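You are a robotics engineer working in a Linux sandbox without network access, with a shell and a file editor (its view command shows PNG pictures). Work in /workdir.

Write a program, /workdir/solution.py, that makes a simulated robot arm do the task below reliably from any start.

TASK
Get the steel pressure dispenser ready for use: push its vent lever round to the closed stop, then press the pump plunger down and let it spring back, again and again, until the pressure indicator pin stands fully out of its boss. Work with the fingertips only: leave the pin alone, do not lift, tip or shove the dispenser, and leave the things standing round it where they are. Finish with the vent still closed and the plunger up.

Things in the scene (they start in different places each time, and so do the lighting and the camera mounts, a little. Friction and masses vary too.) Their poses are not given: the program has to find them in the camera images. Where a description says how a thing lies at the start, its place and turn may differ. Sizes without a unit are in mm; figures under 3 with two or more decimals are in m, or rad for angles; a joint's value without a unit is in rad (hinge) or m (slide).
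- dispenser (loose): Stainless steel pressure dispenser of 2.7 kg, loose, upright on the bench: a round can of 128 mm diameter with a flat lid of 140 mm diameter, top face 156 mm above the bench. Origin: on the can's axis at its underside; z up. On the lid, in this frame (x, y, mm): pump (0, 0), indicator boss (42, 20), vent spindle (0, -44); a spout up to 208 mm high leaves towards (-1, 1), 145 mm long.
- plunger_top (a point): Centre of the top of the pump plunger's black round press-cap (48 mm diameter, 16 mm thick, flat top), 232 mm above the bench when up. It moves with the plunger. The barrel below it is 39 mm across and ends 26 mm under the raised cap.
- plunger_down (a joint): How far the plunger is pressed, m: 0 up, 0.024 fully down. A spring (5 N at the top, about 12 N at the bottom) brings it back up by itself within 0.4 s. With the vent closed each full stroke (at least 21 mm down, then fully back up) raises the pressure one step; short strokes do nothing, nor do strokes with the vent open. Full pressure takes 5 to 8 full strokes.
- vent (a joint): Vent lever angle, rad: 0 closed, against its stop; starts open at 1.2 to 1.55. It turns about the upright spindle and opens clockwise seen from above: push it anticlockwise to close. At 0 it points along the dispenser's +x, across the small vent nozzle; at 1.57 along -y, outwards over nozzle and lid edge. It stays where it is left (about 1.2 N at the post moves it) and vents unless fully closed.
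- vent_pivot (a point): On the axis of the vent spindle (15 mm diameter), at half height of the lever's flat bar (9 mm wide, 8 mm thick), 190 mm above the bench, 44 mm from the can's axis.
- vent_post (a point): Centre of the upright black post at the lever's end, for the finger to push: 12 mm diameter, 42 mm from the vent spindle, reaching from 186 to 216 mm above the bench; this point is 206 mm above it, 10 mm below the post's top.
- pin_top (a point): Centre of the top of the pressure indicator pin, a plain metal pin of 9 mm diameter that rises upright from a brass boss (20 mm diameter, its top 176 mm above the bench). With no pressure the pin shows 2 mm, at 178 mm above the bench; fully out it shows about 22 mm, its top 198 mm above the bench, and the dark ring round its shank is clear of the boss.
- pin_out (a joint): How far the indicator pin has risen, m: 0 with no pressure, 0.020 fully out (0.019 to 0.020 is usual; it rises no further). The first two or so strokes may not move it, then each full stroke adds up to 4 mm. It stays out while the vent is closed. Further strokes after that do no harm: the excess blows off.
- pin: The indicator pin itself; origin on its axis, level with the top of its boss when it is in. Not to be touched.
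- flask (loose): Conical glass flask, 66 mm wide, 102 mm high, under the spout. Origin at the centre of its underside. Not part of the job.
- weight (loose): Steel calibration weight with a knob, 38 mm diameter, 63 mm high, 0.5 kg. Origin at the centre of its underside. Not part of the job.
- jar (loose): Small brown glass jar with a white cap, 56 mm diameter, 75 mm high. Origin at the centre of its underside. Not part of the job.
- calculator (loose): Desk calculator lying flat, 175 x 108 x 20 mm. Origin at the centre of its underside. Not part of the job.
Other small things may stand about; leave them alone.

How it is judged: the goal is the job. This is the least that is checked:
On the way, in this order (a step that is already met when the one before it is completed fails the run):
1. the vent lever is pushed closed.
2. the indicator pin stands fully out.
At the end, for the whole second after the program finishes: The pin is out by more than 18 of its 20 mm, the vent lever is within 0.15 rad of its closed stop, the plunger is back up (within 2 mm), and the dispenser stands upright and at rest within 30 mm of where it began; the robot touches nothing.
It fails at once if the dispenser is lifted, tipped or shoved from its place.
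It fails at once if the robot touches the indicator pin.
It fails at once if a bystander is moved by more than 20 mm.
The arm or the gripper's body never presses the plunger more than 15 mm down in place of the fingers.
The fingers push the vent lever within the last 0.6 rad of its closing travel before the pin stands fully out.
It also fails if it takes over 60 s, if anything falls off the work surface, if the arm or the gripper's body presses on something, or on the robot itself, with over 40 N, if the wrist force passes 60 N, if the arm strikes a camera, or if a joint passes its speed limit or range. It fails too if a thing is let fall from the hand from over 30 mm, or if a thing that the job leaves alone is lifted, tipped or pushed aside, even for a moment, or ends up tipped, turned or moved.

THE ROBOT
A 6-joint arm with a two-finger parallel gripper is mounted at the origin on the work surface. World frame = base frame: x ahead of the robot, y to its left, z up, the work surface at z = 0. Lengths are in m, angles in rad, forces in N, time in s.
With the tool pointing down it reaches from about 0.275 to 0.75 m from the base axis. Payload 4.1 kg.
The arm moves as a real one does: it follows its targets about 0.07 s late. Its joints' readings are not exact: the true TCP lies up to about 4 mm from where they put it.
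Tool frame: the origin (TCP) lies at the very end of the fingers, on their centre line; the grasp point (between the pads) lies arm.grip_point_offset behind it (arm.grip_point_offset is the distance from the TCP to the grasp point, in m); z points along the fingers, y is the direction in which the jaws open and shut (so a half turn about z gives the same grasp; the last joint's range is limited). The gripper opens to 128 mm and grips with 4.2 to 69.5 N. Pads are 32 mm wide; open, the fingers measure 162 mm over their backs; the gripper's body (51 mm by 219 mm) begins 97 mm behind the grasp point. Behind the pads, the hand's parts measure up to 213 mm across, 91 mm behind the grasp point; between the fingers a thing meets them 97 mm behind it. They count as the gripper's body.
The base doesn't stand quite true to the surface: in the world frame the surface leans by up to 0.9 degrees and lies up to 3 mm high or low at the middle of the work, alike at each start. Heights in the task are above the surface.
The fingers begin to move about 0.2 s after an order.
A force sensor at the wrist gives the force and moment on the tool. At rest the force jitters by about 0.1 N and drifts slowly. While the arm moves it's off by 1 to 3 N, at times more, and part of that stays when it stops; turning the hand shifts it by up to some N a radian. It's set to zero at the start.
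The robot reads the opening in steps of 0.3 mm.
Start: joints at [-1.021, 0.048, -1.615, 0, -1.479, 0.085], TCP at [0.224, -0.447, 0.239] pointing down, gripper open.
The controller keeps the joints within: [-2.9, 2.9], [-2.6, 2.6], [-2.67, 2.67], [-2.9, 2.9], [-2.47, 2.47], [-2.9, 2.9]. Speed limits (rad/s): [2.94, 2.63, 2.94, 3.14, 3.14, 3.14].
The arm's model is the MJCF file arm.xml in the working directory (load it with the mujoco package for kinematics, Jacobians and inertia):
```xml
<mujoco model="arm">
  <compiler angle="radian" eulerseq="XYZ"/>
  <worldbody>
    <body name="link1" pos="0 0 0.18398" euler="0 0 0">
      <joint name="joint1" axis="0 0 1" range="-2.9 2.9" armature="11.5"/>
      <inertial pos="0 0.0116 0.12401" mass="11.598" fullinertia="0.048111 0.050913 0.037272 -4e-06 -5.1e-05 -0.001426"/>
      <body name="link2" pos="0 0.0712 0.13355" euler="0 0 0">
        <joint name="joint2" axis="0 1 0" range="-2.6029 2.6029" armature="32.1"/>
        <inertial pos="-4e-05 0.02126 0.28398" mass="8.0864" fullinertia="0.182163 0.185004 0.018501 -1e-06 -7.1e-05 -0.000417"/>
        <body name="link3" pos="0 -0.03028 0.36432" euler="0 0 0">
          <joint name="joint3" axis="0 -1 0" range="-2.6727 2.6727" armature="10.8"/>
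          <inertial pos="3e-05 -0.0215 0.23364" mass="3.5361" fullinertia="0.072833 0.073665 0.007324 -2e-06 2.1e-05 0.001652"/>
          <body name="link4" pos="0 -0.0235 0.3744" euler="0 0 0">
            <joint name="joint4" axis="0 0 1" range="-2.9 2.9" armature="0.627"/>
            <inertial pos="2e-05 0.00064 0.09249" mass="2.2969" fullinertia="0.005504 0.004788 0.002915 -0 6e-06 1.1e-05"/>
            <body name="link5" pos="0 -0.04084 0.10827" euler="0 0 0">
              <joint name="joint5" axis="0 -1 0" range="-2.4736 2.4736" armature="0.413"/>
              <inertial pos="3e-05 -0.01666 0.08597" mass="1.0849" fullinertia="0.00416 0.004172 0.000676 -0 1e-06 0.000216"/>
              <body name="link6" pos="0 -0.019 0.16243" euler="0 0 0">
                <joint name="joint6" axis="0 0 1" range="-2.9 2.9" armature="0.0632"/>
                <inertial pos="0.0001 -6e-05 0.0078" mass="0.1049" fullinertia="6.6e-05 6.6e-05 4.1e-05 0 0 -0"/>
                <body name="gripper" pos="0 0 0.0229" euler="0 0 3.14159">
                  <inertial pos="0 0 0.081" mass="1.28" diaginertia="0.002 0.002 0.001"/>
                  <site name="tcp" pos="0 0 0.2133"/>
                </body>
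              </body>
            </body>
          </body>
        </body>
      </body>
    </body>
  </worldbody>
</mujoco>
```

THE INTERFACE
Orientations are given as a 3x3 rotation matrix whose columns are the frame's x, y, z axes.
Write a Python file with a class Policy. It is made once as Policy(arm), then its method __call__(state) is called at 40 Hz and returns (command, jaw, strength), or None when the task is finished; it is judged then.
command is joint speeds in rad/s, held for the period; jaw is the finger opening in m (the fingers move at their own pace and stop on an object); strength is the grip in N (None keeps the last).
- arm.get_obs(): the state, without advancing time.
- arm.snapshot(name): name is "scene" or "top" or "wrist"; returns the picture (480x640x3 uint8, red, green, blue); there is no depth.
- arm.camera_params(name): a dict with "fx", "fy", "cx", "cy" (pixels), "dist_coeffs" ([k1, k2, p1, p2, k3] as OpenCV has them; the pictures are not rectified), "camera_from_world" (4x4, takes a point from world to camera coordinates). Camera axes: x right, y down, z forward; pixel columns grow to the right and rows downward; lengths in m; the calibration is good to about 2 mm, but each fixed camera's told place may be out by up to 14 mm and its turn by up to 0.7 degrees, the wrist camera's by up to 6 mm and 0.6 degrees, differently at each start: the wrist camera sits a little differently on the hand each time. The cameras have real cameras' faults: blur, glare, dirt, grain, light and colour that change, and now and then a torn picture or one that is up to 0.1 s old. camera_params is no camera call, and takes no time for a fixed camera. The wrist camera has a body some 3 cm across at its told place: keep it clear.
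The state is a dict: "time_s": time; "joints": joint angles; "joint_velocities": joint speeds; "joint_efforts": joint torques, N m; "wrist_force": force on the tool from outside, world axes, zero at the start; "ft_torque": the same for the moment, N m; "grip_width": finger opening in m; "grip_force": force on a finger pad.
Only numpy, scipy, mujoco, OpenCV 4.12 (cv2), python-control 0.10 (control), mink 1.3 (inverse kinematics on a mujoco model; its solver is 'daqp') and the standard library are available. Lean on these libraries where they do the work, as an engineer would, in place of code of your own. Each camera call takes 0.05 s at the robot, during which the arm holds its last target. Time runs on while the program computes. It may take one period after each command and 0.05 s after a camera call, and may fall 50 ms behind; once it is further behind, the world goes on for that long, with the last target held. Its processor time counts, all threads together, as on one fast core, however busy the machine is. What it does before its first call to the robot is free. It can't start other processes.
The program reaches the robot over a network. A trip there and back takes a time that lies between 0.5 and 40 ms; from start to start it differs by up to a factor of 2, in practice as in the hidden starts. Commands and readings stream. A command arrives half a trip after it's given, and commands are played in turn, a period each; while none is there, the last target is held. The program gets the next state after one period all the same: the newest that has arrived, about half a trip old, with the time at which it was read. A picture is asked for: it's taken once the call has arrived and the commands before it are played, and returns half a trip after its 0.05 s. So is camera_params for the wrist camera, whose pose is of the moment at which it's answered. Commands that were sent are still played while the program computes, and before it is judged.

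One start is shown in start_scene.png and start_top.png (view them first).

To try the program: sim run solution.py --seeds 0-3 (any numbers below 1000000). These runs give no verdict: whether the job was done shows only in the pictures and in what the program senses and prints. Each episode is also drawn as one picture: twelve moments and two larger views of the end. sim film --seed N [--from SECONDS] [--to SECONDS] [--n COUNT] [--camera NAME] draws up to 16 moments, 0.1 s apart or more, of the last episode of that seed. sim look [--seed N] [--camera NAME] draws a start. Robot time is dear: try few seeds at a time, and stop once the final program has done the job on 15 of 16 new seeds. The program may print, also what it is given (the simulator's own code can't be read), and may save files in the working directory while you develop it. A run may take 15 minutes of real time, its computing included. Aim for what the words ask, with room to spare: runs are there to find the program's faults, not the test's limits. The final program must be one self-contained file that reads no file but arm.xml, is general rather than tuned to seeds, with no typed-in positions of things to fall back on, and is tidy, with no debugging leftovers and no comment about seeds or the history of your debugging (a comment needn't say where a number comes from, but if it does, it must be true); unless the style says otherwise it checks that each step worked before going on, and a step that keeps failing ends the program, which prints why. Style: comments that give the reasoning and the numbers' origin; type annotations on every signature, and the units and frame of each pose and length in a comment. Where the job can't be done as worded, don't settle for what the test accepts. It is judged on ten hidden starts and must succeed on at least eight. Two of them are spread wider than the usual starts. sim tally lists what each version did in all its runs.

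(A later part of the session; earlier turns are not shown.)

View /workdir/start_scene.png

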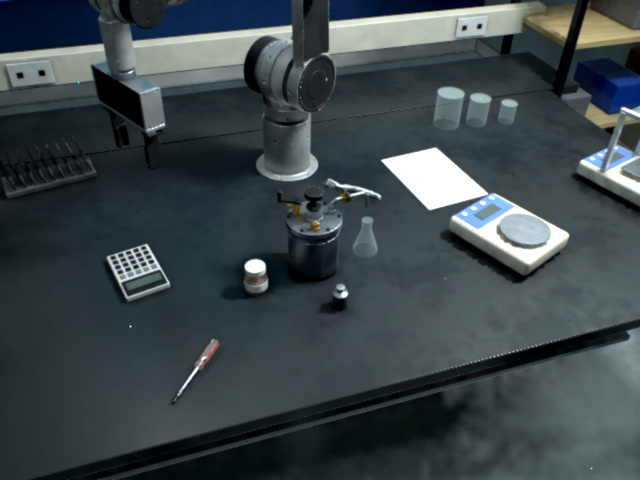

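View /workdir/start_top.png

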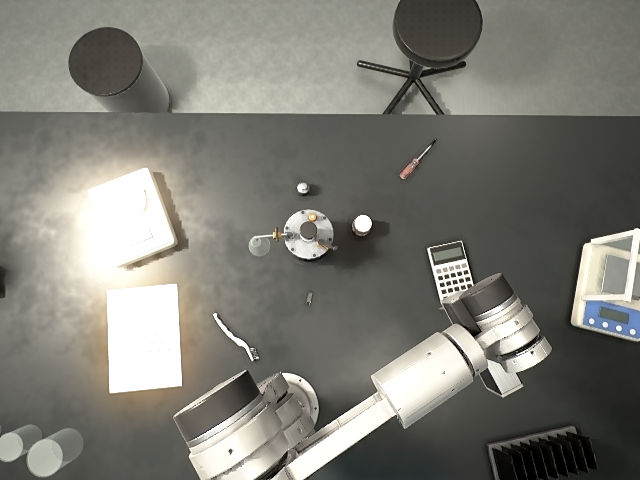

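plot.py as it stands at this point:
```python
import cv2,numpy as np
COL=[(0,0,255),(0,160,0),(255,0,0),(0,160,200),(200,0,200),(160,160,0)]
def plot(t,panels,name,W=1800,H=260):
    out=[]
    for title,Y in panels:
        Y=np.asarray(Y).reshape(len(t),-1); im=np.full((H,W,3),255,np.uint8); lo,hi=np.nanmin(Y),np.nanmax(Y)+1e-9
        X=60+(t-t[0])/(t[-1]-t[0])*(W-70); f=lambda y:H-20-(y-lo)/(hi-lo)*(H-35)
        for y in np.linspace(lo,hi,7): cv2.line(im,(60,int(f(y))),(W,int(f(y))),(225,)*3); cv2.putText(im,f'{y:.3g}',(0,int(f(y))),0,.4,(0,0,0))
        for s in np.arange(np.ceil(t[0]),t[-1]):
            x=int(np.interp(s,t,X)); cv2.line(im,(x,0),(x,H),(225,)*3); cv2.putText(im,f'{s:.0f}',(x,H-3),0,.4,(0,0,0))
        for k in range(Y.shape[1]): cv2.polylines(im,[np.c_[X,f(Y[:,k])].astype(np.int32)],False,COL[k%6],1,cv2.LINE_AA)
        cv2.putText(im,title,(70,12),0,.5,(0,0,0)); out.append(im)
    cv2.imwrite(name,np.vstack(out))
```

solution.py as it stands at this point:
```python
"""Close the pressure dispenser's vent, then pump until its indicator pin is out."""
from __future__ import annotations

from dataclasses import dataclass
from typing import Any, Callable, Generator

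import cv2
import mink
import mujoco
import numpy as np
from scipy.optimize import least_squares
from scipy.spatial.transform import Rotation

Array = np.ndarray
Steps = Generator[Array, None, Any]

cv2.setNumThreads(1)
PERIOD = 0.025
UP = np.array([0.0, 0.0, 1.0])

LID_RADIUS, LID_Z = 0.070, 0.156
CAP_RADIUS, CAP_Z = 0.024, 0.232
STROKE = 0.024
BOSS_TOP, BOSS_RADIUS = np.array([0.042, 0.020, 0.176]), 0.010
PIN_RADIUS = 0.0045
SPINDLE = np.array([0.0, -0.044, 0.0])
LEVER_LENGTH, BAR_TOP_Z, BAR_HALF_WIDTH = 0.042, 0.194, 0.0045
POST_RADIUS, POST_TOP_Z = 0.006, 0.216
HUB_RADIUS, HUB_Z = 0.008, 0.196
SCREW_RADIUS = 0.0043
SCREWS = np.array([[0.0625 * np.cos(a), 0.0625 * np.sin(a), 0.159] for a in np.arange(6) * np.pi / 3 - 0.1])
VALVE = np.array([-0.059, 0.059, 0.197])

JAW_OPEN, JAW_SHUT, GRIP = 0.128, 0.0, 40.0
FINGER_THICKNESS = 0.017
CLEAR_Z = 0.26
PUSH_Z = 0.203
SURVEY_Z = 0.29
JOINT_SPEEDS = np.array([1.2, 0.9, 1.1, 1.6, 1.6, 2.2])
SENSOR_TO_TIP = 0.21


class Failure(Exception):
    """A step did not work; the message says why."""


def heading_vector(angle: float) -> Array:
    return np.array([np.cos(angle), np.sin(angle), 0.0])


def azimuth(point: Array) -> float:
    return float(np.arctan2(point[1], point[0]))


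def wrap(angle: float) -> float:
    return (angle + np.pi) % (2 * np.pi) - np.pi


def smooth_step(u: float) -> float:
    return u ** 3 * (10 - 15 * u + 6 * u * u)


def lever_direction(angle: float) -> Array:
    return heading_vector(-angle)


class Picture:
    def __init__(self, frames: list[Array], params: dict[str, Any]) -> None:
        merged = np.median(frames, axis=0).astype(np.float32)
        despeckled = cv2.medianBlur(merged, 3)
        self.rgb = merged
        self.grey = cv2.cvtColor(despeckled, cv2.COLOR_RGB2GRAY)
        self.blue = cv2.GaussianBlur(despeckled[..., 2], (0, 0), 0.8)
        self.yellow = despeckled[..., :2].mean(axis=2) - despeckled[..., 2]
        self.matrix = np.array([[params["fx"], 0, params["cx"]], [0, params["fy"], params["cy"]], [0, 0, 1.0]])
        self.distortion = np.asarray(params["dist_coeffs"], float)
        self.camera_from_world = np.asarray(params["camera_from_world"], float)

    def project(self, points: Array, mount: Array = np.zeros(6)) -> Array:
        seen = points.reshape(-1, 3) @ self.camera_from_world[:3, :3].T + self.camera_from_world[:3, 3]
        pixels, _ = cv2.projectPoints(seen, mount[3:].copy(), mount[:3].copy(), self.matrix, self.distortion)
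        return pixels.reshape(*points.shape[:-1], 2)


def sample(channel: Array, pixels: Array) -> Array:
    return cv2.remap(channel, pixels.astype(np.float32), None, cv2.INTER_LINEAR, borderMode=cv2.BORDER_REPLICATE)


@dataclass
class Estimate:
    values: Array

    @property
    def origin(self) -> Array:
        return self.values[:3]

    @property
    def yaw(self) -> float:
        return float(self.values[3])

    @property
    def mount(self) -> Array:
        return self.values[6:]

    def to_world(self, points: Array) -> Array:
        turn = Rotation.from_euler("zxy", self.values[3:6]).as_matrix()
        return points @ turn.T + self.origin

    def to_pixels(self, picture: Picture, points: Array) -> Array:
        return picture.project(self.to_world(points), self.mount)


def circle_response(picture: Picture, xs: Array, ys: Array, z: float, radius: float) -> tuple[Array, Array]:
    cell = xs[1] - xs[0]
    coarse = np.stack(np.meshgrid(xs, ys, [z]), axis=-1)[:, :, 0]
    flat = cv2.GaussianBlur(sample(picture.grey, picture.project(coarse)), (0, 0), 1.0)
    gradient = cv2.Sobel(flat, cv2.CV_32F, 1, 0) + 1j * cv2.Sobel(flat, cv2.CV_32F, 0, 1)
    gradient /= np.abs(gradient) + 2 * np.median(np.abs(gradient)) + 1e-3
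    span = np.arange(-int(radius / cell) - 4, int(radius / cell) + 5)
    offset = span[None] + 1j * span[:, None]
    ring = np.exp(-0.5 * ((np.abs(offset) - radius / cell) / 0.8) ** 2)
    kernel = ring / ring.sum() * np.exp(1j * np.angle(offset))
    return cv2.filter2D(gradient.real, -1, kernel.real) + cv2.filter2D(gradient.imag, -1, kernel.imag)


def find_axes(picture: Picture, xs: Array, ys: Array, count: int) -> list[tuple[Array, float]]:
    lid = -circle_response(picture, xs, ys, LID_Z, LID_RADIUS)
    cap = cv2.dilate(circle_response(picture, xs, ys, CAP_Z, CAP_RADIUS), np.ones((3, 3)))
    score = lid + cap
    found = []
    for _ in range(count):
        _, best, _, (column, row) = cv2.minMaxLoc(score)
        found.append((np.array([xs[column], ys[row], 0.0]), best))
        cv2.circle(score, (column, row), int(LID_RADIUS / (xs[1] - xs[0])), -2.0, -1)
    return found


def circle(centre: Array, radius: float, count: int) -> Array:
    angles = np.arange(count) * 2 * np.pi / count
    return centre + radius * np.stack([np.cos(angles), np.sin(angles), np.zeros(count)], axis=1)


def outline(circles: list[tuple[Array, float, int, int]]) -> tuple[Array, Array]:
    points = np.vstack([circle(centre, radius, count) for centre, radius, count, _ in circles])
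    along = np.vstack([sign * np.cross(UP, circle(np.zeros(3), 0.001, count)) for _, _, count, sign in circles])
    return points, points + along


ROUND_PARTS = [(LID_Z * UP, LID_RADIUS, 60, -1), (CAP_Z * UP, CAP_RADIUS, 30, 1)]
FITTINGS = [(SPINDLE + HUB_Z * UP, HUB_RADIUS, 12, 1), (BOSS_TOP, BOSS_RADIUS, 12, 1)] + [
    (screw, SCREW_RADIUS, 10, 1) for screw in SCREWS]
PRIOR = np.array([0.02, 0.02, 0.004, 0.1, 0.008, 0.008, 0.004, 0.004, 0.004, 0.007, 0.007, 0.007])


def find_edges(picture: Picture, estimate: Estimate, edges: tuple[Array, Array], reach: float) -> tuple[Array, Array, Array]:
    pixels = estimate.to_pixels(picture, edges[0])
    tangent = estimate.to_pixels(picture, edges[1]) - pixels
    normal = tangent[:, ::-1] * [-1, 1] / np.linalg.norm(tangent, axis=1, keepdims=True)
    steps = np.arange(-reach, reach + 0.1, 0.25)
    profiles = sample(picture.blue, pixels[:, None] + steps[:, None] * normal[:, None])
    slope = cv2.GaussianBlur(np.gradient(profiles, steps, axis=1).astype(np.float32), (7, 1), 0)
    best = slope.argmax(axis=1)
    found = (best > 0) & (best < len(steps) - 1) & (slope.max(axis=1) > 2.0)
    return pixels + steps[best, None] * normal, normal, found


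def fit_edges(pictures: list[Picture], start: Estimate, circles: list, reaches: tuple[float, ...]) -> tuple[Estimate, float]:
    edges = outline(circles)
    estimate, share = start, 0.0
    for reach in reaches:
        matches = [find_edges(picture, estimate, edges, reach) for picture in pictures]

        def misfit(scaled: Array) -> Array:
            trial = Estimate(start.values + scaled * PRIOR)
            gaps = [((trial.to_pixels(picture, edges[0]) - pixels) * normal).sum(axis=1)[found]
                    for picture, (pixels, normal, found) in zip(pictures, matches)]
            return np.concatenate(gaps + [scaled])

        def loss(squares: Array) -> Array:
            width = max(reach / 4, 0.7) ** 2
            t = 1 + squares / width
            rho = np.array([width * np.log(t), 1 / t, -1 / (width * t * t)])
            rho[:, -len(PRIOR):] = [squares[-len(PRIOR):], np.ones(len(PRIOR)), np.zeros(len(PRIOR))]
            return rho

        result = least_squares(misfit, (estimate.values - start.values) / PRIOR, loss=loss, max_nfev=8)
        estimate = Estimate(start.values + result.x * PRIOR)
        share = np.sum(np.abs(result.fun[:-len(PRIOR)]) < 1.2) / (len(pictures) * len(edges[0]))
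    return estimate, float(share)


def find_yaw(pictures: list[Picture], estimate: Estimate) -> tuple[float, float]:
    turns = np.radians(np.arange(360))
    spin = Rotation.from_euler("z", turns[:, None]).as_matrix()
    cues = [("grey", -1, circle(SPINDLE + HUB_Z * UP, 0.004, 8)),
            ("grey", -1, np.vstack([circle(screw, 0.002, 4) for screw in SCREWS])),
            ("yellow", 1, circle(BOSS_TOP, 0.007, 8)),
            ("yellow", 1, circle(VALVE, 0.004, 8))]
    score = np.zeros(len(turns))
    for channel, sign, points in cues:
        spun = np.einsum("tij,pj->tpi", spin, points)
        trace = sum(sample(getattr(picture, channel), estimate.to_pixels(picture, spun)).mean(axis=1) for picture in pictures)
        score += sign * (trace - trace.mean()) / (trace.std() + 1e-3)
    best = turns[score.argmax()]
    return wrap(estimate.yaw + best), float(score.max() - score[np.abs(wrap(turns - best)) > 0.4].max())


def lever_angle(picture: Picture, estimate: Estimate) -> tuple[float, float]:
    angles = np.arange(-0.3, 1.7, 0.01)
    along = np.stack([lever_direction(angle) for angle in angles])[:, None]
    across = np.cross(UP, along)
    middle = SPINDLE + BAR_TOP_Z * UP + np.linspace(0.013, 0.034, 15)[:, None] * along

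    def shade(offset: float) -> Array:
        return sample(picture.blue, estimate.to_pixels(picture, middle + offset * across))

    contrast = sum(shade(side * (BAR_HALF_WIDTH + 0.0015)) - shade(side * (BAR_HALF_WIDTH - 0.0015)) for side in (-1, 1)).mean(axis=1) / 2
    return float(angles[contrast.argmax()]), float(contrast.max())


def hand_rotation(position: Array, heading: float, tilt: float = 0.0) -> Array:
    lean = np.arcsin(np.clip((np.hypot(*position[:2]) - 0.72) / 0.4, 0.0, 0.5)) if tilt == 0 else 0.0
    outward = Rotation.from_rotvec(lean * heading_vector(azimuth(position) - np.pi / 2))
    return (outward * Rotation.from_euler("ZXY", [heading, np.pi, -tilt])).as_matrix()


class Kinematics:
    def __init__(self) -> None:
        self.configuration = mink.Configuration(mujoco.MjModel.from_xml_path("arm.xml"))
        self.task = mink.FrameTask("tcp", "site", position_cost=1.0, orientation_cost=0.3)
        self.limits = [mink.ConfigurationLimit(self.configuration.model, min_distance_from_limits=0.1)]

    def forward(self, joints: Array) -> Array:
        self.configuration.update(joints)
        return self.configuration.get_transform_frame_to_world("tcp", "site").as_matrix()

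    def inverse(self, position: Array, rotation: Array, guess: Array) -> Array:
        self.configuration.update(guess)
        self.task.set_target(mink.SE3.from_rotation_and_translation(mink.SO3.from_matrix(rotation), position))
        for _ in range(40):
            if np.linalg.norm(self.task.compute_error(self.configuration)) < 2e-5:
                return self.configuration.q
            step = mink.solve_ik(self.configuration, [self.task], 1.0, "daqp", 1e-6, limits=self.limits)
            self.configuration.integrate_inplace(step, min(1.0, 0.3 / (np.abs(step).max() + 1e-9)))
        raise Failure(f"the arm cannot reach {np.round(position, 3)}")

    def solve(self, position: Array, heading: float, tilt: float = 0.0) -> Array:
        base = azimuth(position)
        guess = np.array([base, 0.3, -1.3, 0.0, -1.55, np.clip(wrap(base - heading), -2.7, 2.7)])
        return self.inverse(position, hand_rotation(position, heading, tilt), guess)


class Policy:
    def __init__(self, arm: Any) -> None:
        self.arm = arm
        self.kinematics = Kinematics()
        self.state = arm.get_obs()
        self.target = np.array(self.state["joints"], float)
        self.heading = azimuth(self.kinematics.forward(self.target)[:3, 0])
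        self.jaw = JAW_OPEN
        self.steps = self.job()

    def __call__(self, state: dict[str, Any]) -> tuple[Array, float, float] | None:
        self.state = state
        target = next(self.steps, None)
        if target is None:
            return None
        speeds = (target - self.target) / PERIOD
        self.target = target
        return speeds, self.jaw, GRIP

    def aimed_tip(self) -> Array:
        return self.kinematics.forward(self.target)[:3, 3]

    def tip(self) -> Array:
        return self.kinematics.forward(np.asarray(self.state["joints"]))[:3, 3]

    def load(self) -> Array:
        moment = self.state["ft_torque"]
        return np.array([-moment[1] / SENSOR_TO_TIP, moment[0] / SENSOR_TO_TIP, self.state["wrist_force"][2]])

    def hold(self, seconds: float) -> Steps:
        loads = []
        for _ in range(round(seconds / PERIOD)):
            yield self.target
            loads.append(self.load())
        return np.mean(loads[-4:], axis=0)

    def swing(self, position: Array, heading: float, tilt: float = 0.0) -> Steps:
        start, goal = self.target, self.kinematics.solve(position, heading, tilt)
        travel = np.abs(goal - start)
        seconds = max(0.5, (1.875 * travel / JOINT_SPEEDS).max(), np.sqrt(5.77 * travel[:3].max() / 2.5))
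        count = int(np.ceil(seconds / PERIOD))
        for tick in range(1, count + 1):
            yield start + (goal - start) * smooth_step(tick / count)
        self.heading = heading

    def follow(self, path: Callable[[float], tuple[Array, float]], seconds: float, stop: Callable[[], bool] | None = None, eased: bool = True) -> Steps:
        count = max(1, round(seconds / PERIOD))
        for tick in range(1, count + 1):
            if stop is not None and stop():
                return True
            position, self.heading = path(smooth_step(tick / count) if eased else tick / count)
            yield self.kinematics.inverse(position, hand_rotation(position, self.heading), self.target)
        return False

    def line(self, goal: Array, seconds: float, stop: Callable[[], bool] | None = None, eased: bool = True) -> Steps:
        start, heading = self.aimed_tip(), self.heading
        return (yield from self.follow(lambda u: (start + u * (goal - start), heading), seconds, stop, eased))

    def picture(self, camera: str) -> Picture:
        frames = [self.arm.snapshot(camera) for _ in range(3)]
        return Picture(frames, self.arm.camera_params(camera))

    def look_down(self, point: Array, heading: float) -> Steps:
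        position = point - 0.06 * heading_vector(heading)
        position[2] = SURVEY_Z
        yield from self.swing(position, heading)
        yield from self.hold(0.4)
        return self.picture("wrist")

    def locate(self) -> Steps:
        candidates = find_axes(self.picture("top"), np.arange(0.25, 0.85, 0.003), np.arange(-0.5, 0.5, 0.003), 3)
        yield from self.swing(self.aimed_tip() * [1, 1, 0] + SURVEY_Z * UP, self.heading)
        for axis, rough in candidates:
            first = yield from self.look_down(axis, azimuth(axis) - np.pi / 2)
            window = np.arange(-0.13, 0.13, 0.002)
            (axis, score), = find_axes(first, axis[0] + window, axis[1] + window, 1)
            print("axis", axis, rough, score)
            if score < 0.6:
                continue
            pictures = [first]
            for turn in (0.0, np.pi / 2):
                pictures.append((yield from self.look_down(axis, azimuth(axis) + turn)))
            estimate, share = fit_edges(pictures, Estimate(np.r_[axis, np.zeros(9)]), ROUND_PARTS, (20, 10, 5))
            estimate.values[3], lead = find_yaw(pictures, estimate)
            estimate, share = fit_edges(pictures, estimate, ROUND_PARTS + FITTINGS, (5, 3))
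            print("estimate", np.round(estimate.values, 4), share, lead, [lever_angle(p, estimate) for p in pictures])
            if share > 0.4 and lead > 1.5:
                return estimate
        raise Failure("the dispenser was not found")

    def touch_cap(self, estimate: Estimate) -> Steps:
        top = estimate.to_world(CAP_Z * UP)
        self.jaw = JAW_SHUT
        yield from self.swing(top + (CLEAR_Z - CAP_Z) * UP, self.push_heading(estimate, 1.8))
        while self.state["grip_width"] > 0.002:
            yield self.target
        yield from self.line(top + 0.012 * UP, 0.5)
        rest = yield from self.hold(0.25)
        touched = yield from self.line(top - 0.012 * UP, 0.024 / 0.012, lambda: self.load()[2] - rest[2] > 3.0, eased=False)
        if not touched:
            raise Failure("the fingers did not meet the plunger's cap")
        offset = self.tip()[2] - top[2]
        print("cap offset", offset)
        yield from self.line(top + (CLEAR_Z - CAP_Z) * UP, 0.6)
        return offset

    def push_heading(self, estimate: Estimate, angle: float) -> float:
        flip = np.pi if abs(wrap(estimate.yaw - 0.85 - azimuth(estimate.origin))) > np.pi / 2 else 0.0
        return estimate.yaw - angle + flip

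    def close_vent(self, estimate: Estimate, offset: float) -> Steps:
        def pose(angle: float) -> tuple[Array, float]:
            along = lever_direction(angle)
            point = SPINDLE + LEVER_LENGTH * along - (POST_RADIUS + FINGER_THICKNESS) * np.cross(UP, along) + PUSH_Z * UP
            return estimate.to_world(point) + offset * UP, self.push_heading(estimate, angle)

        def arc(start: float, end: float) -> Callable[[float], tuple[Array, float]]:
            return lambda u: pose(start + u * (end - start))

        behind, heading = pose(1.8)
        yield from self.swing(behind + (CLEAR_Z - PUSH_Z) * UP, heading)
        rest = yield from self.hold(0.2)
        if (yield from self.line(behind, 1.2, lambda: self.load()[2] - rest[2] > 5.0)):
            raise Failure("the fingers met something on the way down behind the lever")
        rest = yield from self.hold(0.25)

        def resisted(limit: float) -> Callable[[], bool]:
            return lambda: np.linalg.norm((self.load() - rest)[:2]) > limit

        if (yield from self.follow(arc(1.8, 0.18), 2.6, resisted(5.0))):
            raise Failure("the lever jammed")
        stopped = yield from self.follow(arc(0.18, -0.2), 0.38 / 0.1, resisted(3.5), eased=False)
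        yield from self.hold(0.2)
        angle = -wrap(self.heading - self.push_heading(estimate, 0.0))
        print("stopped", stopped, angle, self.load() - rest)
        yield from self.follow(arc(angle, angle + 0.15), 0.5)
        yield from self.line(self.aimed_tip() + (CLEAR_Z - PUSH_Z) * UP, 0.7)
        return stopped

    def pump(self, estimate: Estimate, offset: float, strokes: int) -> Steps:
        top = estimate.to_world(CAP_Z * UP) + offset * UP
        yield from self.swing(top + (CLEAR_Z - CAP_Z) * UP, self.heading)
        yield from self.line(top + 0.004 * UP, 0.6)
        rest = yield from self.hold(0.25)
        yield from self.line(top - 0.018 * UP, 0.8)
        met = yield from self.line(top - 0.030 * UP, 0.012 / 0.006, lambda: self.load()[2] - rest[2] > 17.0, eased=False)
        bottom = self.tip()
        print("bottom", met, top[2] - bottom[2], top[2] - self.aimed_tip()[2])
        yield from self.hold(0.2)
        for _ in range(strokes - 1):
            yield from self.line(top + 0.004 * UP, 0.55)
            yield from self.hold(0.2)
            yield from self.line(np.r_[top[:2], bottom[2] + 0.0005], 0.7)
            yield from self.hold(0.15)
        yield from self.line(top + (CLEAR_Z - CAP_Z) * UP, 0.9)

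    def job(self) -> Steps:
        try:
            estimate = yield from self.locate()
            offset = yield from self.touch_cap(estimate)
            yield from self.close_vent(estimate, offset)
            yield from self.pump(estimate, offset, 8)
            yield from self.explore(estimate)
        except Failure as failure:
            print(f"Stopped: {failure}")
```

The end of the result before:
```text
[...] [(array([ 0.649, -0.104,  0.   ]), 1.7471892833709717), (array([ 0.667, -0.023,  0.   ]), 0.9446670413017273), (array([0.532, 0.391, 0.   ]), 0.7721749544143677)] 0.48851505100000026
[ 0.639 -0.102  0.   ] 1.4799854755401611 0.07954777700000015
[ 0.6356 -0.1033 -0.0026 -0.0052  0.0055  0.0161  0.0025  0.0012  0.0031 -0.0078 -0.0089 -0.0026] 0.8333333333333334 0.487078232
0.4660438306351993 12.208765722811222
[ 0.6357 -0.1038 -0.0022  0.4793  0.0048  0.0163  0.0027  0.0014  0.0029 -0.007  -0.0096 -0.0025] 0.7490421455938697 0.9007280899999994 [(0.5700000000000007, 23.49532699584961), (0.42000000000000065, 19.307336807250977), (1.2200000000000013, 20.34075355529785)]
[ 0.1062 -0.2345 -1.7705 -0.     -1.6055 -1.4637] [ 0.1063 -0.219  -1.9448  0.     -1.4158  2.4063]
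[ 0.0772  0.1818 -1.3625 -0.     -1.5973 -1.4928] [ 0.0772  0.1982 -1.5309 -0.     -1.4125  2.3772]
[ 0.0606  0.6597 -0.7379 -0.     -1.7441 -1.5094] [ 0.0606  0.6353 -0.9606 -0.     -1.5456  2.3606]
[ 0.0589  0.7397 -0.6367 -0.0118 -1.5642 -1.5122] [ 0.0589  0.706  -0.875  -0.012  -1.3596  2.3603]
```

```bash
cd /workdir; sed -i 's/0.1, 0.008, 0.008,/0.1, 0.012, 0.012,/' solution.py; cat solution.py hooks.py explore.py > dev.py; sim run dev.py --seeds 0
```

```text
seed 0: ran (51.44 s, 0.38 s of it while the program computed)
  peaks (forces smoothed over 0.04 s; joint_speed as a share of its limit): {'wrist_N': 21.21, 'joint_speed': 0.7}
  printed:
    axis [ 0.639 -0.1    0.   ] 1.7467689514160156 1.5553256273269653
    estimate [ 0.6353 -0.1026 -0.0022  0.4852  0.0118  0.0206  0.003   0.001   0.0028
     -0.0076 -0.0112  0.0035] 0.7375478927203065 12.946980267763138 [(0.42000000000000065, 22.753217697143555), (0.3900000000000006, 18.241058349609375), (1.2000000000000013, 15.514941215515137)]
    cap offset 0.0013434935301641637
    stopped True -0.03500000000000014 [ 2.09359165 -4.66475535 -1.79681225]
    bottom True 0.024155671684943925 0.027298555530669316
    data/r_635_-103.pkl
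seed 0 drawn, picture: /workdir/pics/film_5_0.png
1 run
```

```bash
cd /workdir; cat > showr.py <<'E'
import pickle,sys,cv2,numpy as np
from plot import plot
x,p,l=pickle.load(open(sys.argv[1],'rb'))
w=[np.median(f,0).astype('u1')[...,::-1] for c,t,f,par in p if c=='wrist']
w=w[-9:]
while len(w)%3: w.append(w[0]*0)
cv2.imwrite('m.png',np.vstack([np.hstack(w[i:i+3]) for i in range(0,len(w),3)]))
a,b=float(sys.argv[2]),float(sys.argv[3]); l=l[(l[:,0]>a)&(l[:,0]<b)]
plot(l[:,0],[('z',np.minimum(l[:,[3,6]],.245)*1000),('xy err',np.clip((l[:,4:6]-l[:,1:3])*1000,-5,5)),('F',l[:,7:10]),('M/L',l[:,10:13]/.21)],'m2.png')
E
python showr.py data/r_635_-103.pkl 9 37
```

View /workdir/m.png

View /workdir/m2.png

View /workdir/pics/film_5_0.png

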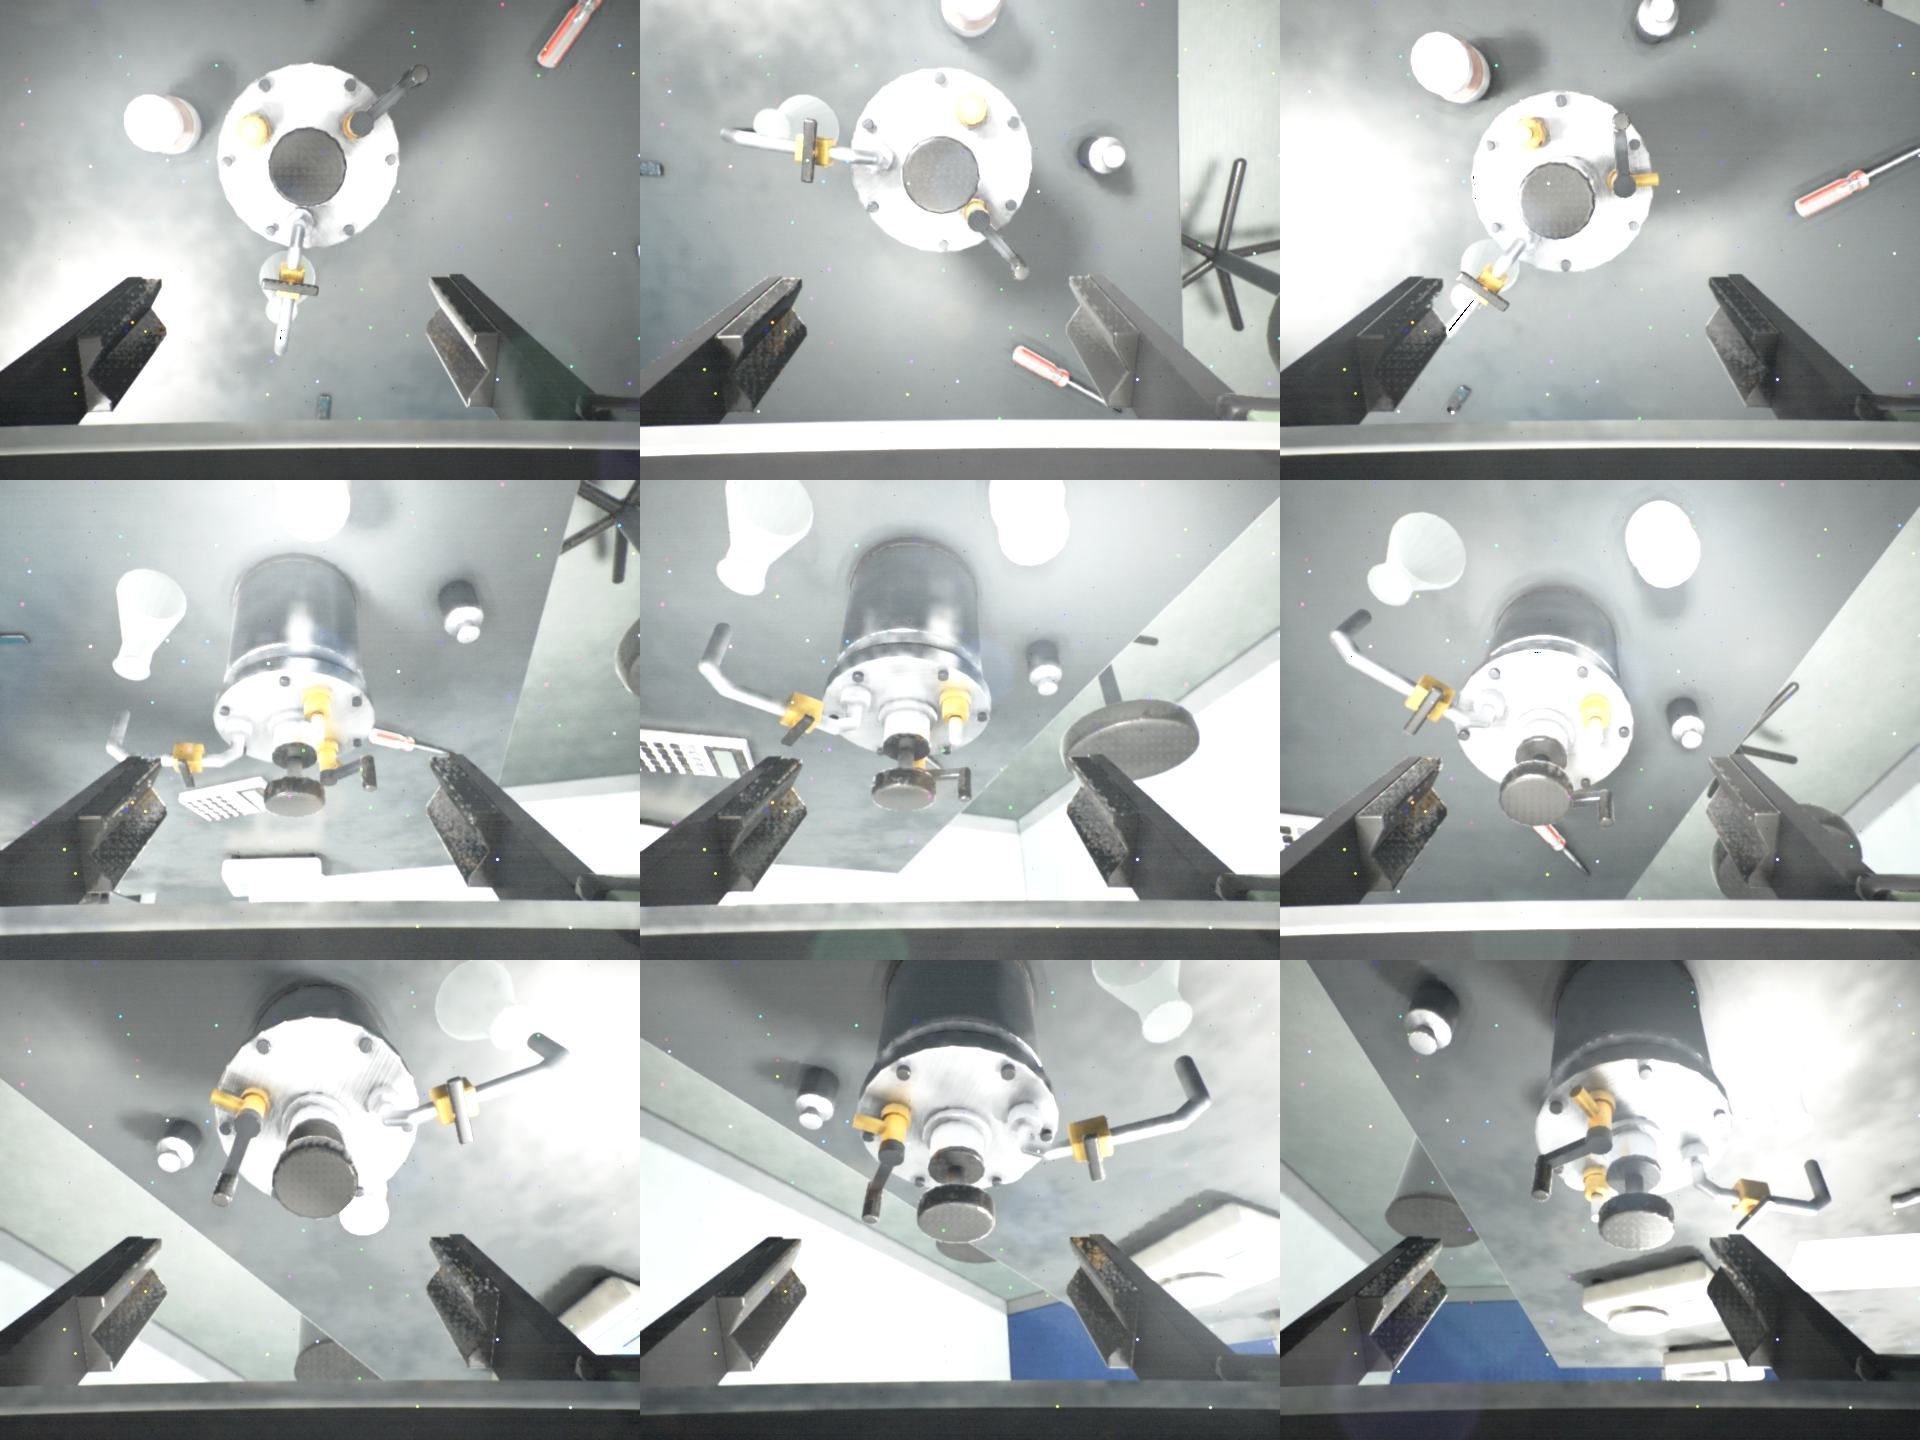

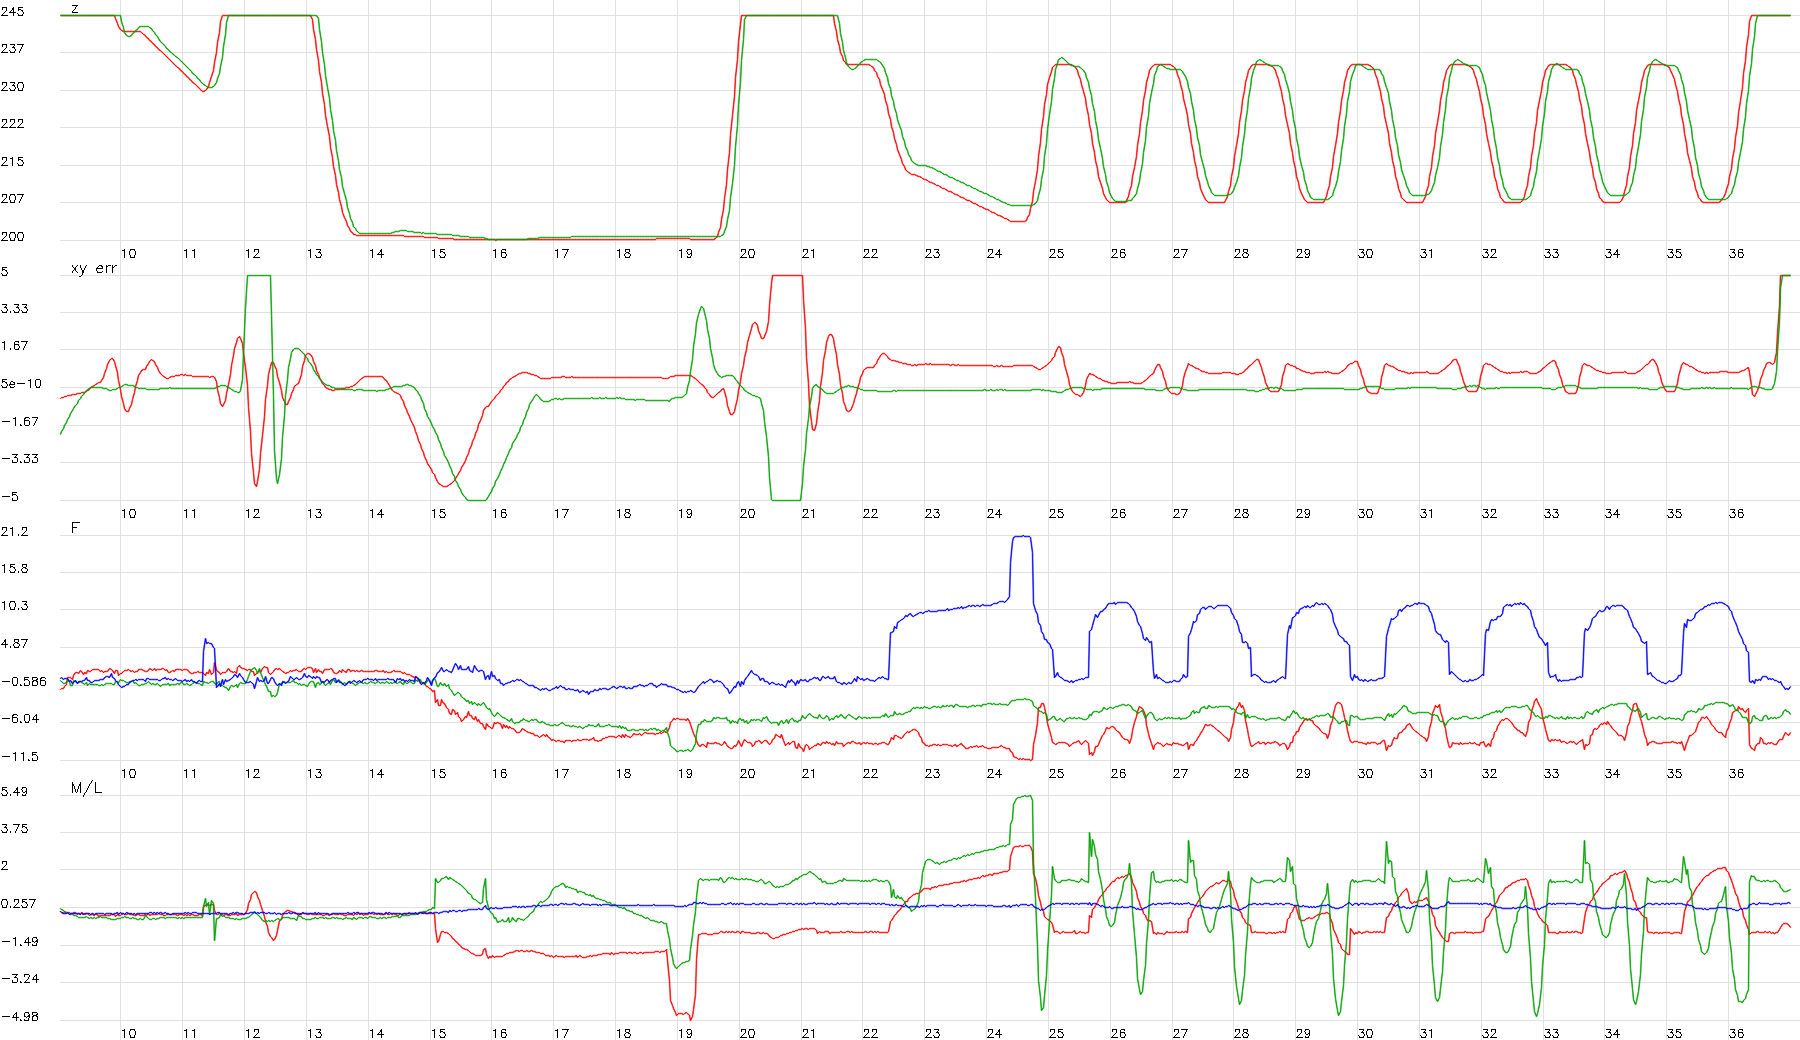

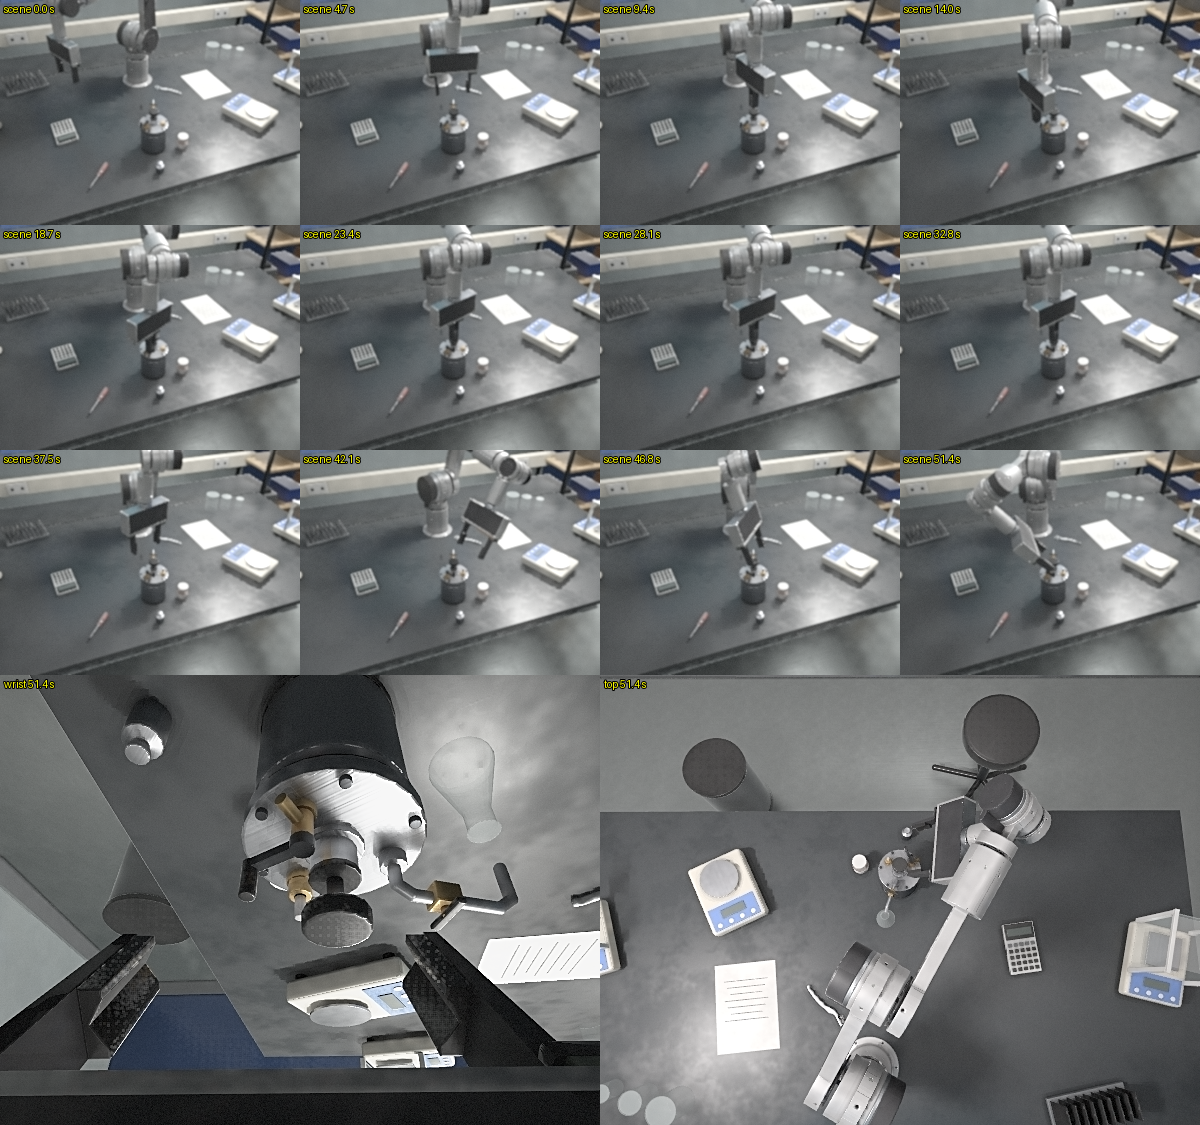

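```bash
cd /workdir; cat > zoom.py <<'E'
import pickle,sys,cv2,numpy as np
from solution import *
np.set_printoptions(precision=4,suppress=True,linewidth=160)
rows=[]
for f in sys.argv[1:]:
  x,p,l=pickle.load(open(f,'rb')); E=Estimate(x['est']); row=[]
  for c,t,fr,par in p[4:]:
    P=Picture(fr,par); e,sh=fit_edges([P],E,ROUND_PARTS+FITTINGS,(8,4,3)); print(t,sh,e.values-E.values,lever_angle(P,e))
    cam=np.linalg.inv(P.camera_from_world)[:3,3]; a=azimuth(cam-e.to_world(BOSS_TOP))-e.yaw
    g=BOSS_TOP+np.arange(.04,-.025,-.0002)[:,None,None]*UP+np.arange(-.025,.025,.0002)[None,:,None]*heading_vector(a+np.pi/2)
    im=cv2.remap(P.rgb,e.to_pixels(P,g).astype('f4'),None,cv2.INTER_CUBIC).clip(0,255).astype('u1')[...,::-1].copy()
    for z in (0,22): cv2.line(im,(0,200-z*5),(30,200-z*5),(0,0,255))
    cv2.putText(im,f'{np.degrees(wrap(a)):.0f}',(0,15),0,.5,(0,0,255))
    row.append(im)
  while len(row)<7: row.append(row[0]*0)
  rows.append(np.hstack(row))
cv2.imwrite('m.png',np.vstack(rows))
E
sim run dev.py --seeds 6,3; python zoom.py data/r_*.pkl
```

View /workdir/m.png

```text
seed 6: ran (50.98 s, 0.52 s of it while the program computed)
  peaks (forces smoothed over 0.04 s; joint_speed as a share of its limit): {'wrist_N': 20.7, 'joint_speed': 0.7}
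  printed:
    axis [ 0.478 -0.095  0.   ] 1.669058918952942 1.6020549535751343
    estimate [ 4.746e-01 -9.460e-02 -2.000e-04  3.074e-01  6.900e-03  2.360e-02
      1.300e-03  4.000e-04  0.000e+00 -2.500e-03 -3.900e-03  6.100e-03] 0.8103448275862069 15.19621141627431 [(0.43000000000000066, 23.920047760009766), (0.3600000000000006, 21.963829040527344), (0.19000000000000045, 12.447538375854492)]
    cap offset 0.0008222388132340386
    stopped True -0.032500000000000195 [ 1.4057043  -4.45744813  0.49565516]
    bottom True 0.02406744520092116 0.026247993325627467
    data/r_475_-95.pkl
seed 3: ran (51.48 s, 0.56 s of it while the program computed)
  peaks (forces smoothed over 0.04 s; joint_speed as a share of its limit): {'wrist_N': 21.05, 'joint_speed': 0.7}
  printed:
    axis [ 0.562 -0.013  0.   ] 1.6562910079956055 1.4880238771438599
    estimate [ 5.5840e-01 -1.2400e-02 -2.2000e-03 -1.5222e+00  1.7000e-03  1.5900e-02
      4.0000e-04 -1.9000e-03  1.8000e-03 -6.4000e-03 -6.5000e-03  6.0000e-03] 0.7528735632183908 12.510378867387772 [(0.3600000000000006, 14.912210464477539), (0.2600000000000005, 18.82662582397461), (1.6800000000000017, 21.402507781982422)]
    cap offset 0.002314257909931172
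    stopped True -0.025000000000000355 [-4.32413149  0.58904617  3.06134213]
    bottom True 0.02395752568880108 0.0263980739272133
    data/r_558_-12.pkl
seed 3 drawn, picture: /workdir/pics/film_7_3.png
seed 6 drawn, picture: /workdir/pics/film_7_6.png
2 run
37.6917 0.8218390804597702 [-0.0005  0.0003 -0.0001  0.0017  0.005  -0.0003 -0.     -0.      0.0001  0.0004 -0.0016 -0.0004] (0.020000000000000295, 48.521907806396484)
39.4833 0.5114942528735632 [ 0.0001 -0.0039  0.0001 -0.0057 -0.0115  0.0025  0.      0.0002  0.     -0.0043  0.0003  0.0001] (1.3600000000000014, 22.871702194213867)
41.2167 0.5517241379310345 [ 0.0019 -0.004  -0.      0.001  -0.0104 -0.0053  0.      0.0001  0.0001 -0.0041  0.0004  0.0004] (0.880000000000001, 8.923859596252441)
42.6833 0.5977011494252874 [ 0.0012 -0.0037 -0.0006 -0.0013 -0.0166 -0.0033 -0.     -0.0002  0.0006 -0.0055 -0.0005 -0.0005] (0.06000000000000033, 7.245903491973877)
46.275 0.5574712643678161 [ 0.0008  0.0014 -0.0008 -0.0008  0.0067 -0.0135  0.     -0.0004  0.0007 -0.0045 -0.0016 -0.001 ] (0.010000000000000286, 34.9036979675293)
47.8083 0.5689655172413793 [ 0.001   0.0023 -0.0008 -0.     -0.0006 -0.0076  0.     -0.0006  0.0005 -0.0012 -0.0012 -0.0017] (0.06000000000000033, 15.812559127807617)
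49.525 0.5172413793103449 [-0.0005  0.0033 -0.001  -0.0036  0.0089 -0.0008  0.     -0.0008  0.0007 -0.0025 -0.0001  0.0001] (0.19000000000000045, 41.50938415527344)
36.8583 0.7068965517241379 [ 0.0002  0.0005  0.0001  0.0019  0.0006  0.0009  0.      0.     -0.0001  0.0002 -0.0003 -0.0001] (1.5800000000000016, 18.545360565185547)
39.8 0.4540229885057471 [-0.0003  0.0026  0.0008 -0.0033  0.0043  0.0009  0.      0.0007 -0.0004 -0.0024  0.0001  0.0003] (-0.26999999999999996, 36.76194381713867)
41.6417 0.5229885057471264 [ 0.001   0.0048  0.      0.0003  0.0018 -0.0059  0.0001  0.0001  0.0001 -0.0018 -0.0007 -0.0011] (0.4600000000000007, 62.41979217529297)
43.0833 0.5229885057471264 [ 0.0002  0.004  -0.0004 -0.0039  0.005  -0.0048  0.0001 -0.0001  0.0004 -0.0022 -0.0004 -0.0003] (0.42000000000000065, 37.385433197021484)
46.725 0.47701149425287354 [ 0.0008 -0.0009  0.0005  0.0033 -0.0053 -0.0021  0.      0.0003 -0.0004 -0.0022 -0.0002 -0.0002] (0.020000000000000295, 39.07721710205078)
48.1667 0.5344827586206896 [ 0.0009 -0.0012  0.0004  0.0003  0.0037 -0.0003  0.      0.0003 -0.0002  0.0007  0.0004  0.0006] (0.05000000000000032, 40.06275177001953)
49.9583 0.47126436781609193 [-0.0005 -0.0024  0.0004  0.0156 -0.0098  0.0098 -0.      0.0004 -0.0001 -0.004  -0.0017 -0.0026] (2.7755575615628914e-16, 33.778560638427734)
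37.6167 0.735632183908046 [-0.0003  0.0001  0.0003  0.0014 -0.0004 -0.0028 -0.      0.0001 -0.0003  0.0008  0.0004  0.0001] (0.020000000000000295, 56.58293151855469)
39.3333 0.5459770114942529 [ 0.0004 -0.0022 -0.0006 -0.0005 -0.0139  0.0025  0.     -0.0004  0.0004 -0.0044  0.0003  0.0002] (0.1400000000000004, 7.5852437019348145)
41.4667 0.5114942528735632 [ 0.0014 -0.0041 -0.0004  0.0024 -0.0159 -0.0059 -0.     -0.0002  0.0004 -0.0056  0.0001 -0.0001] (1.1800000000000013, 22.568355560302734)
42.8333 0.5574712643678161 [ 0.0006 -0.0023  0.0001  0.0002 -0.0095  0.0012 -0.      0.0002 -0.0001 -0.0031 -0.0012 -0.001 ] (0.1500000000000004, 20.943470001220703)
46.55 0.6436781609195402 [ 0.0001  0.0008  0.0001  0.0029  0.0042 -0.0068  0.      0.0001 -0.     -0.0026 -0.0007 -0.0005] (0.010000000000000286, 100.39112091064453)
47.9667 0.5172413793103449 [ 0.0004  0.0018 -0.0007  0.0073 -0.0015 -0.0073  0.     -0.0005  0.0004 -0.0008 -0.0012 -0.0018] (0.030000000000000304, 76.66841125488281)
49.9833 0.5287356321839081 [ 0.0001  0.0026 -0.0005  0.0168  0.0081 -0.0045  0.     -0.0004  0.0004 -0.0026 -0.0008 -0.0011] (0.20000000000000046, 58.46916198730469)
```

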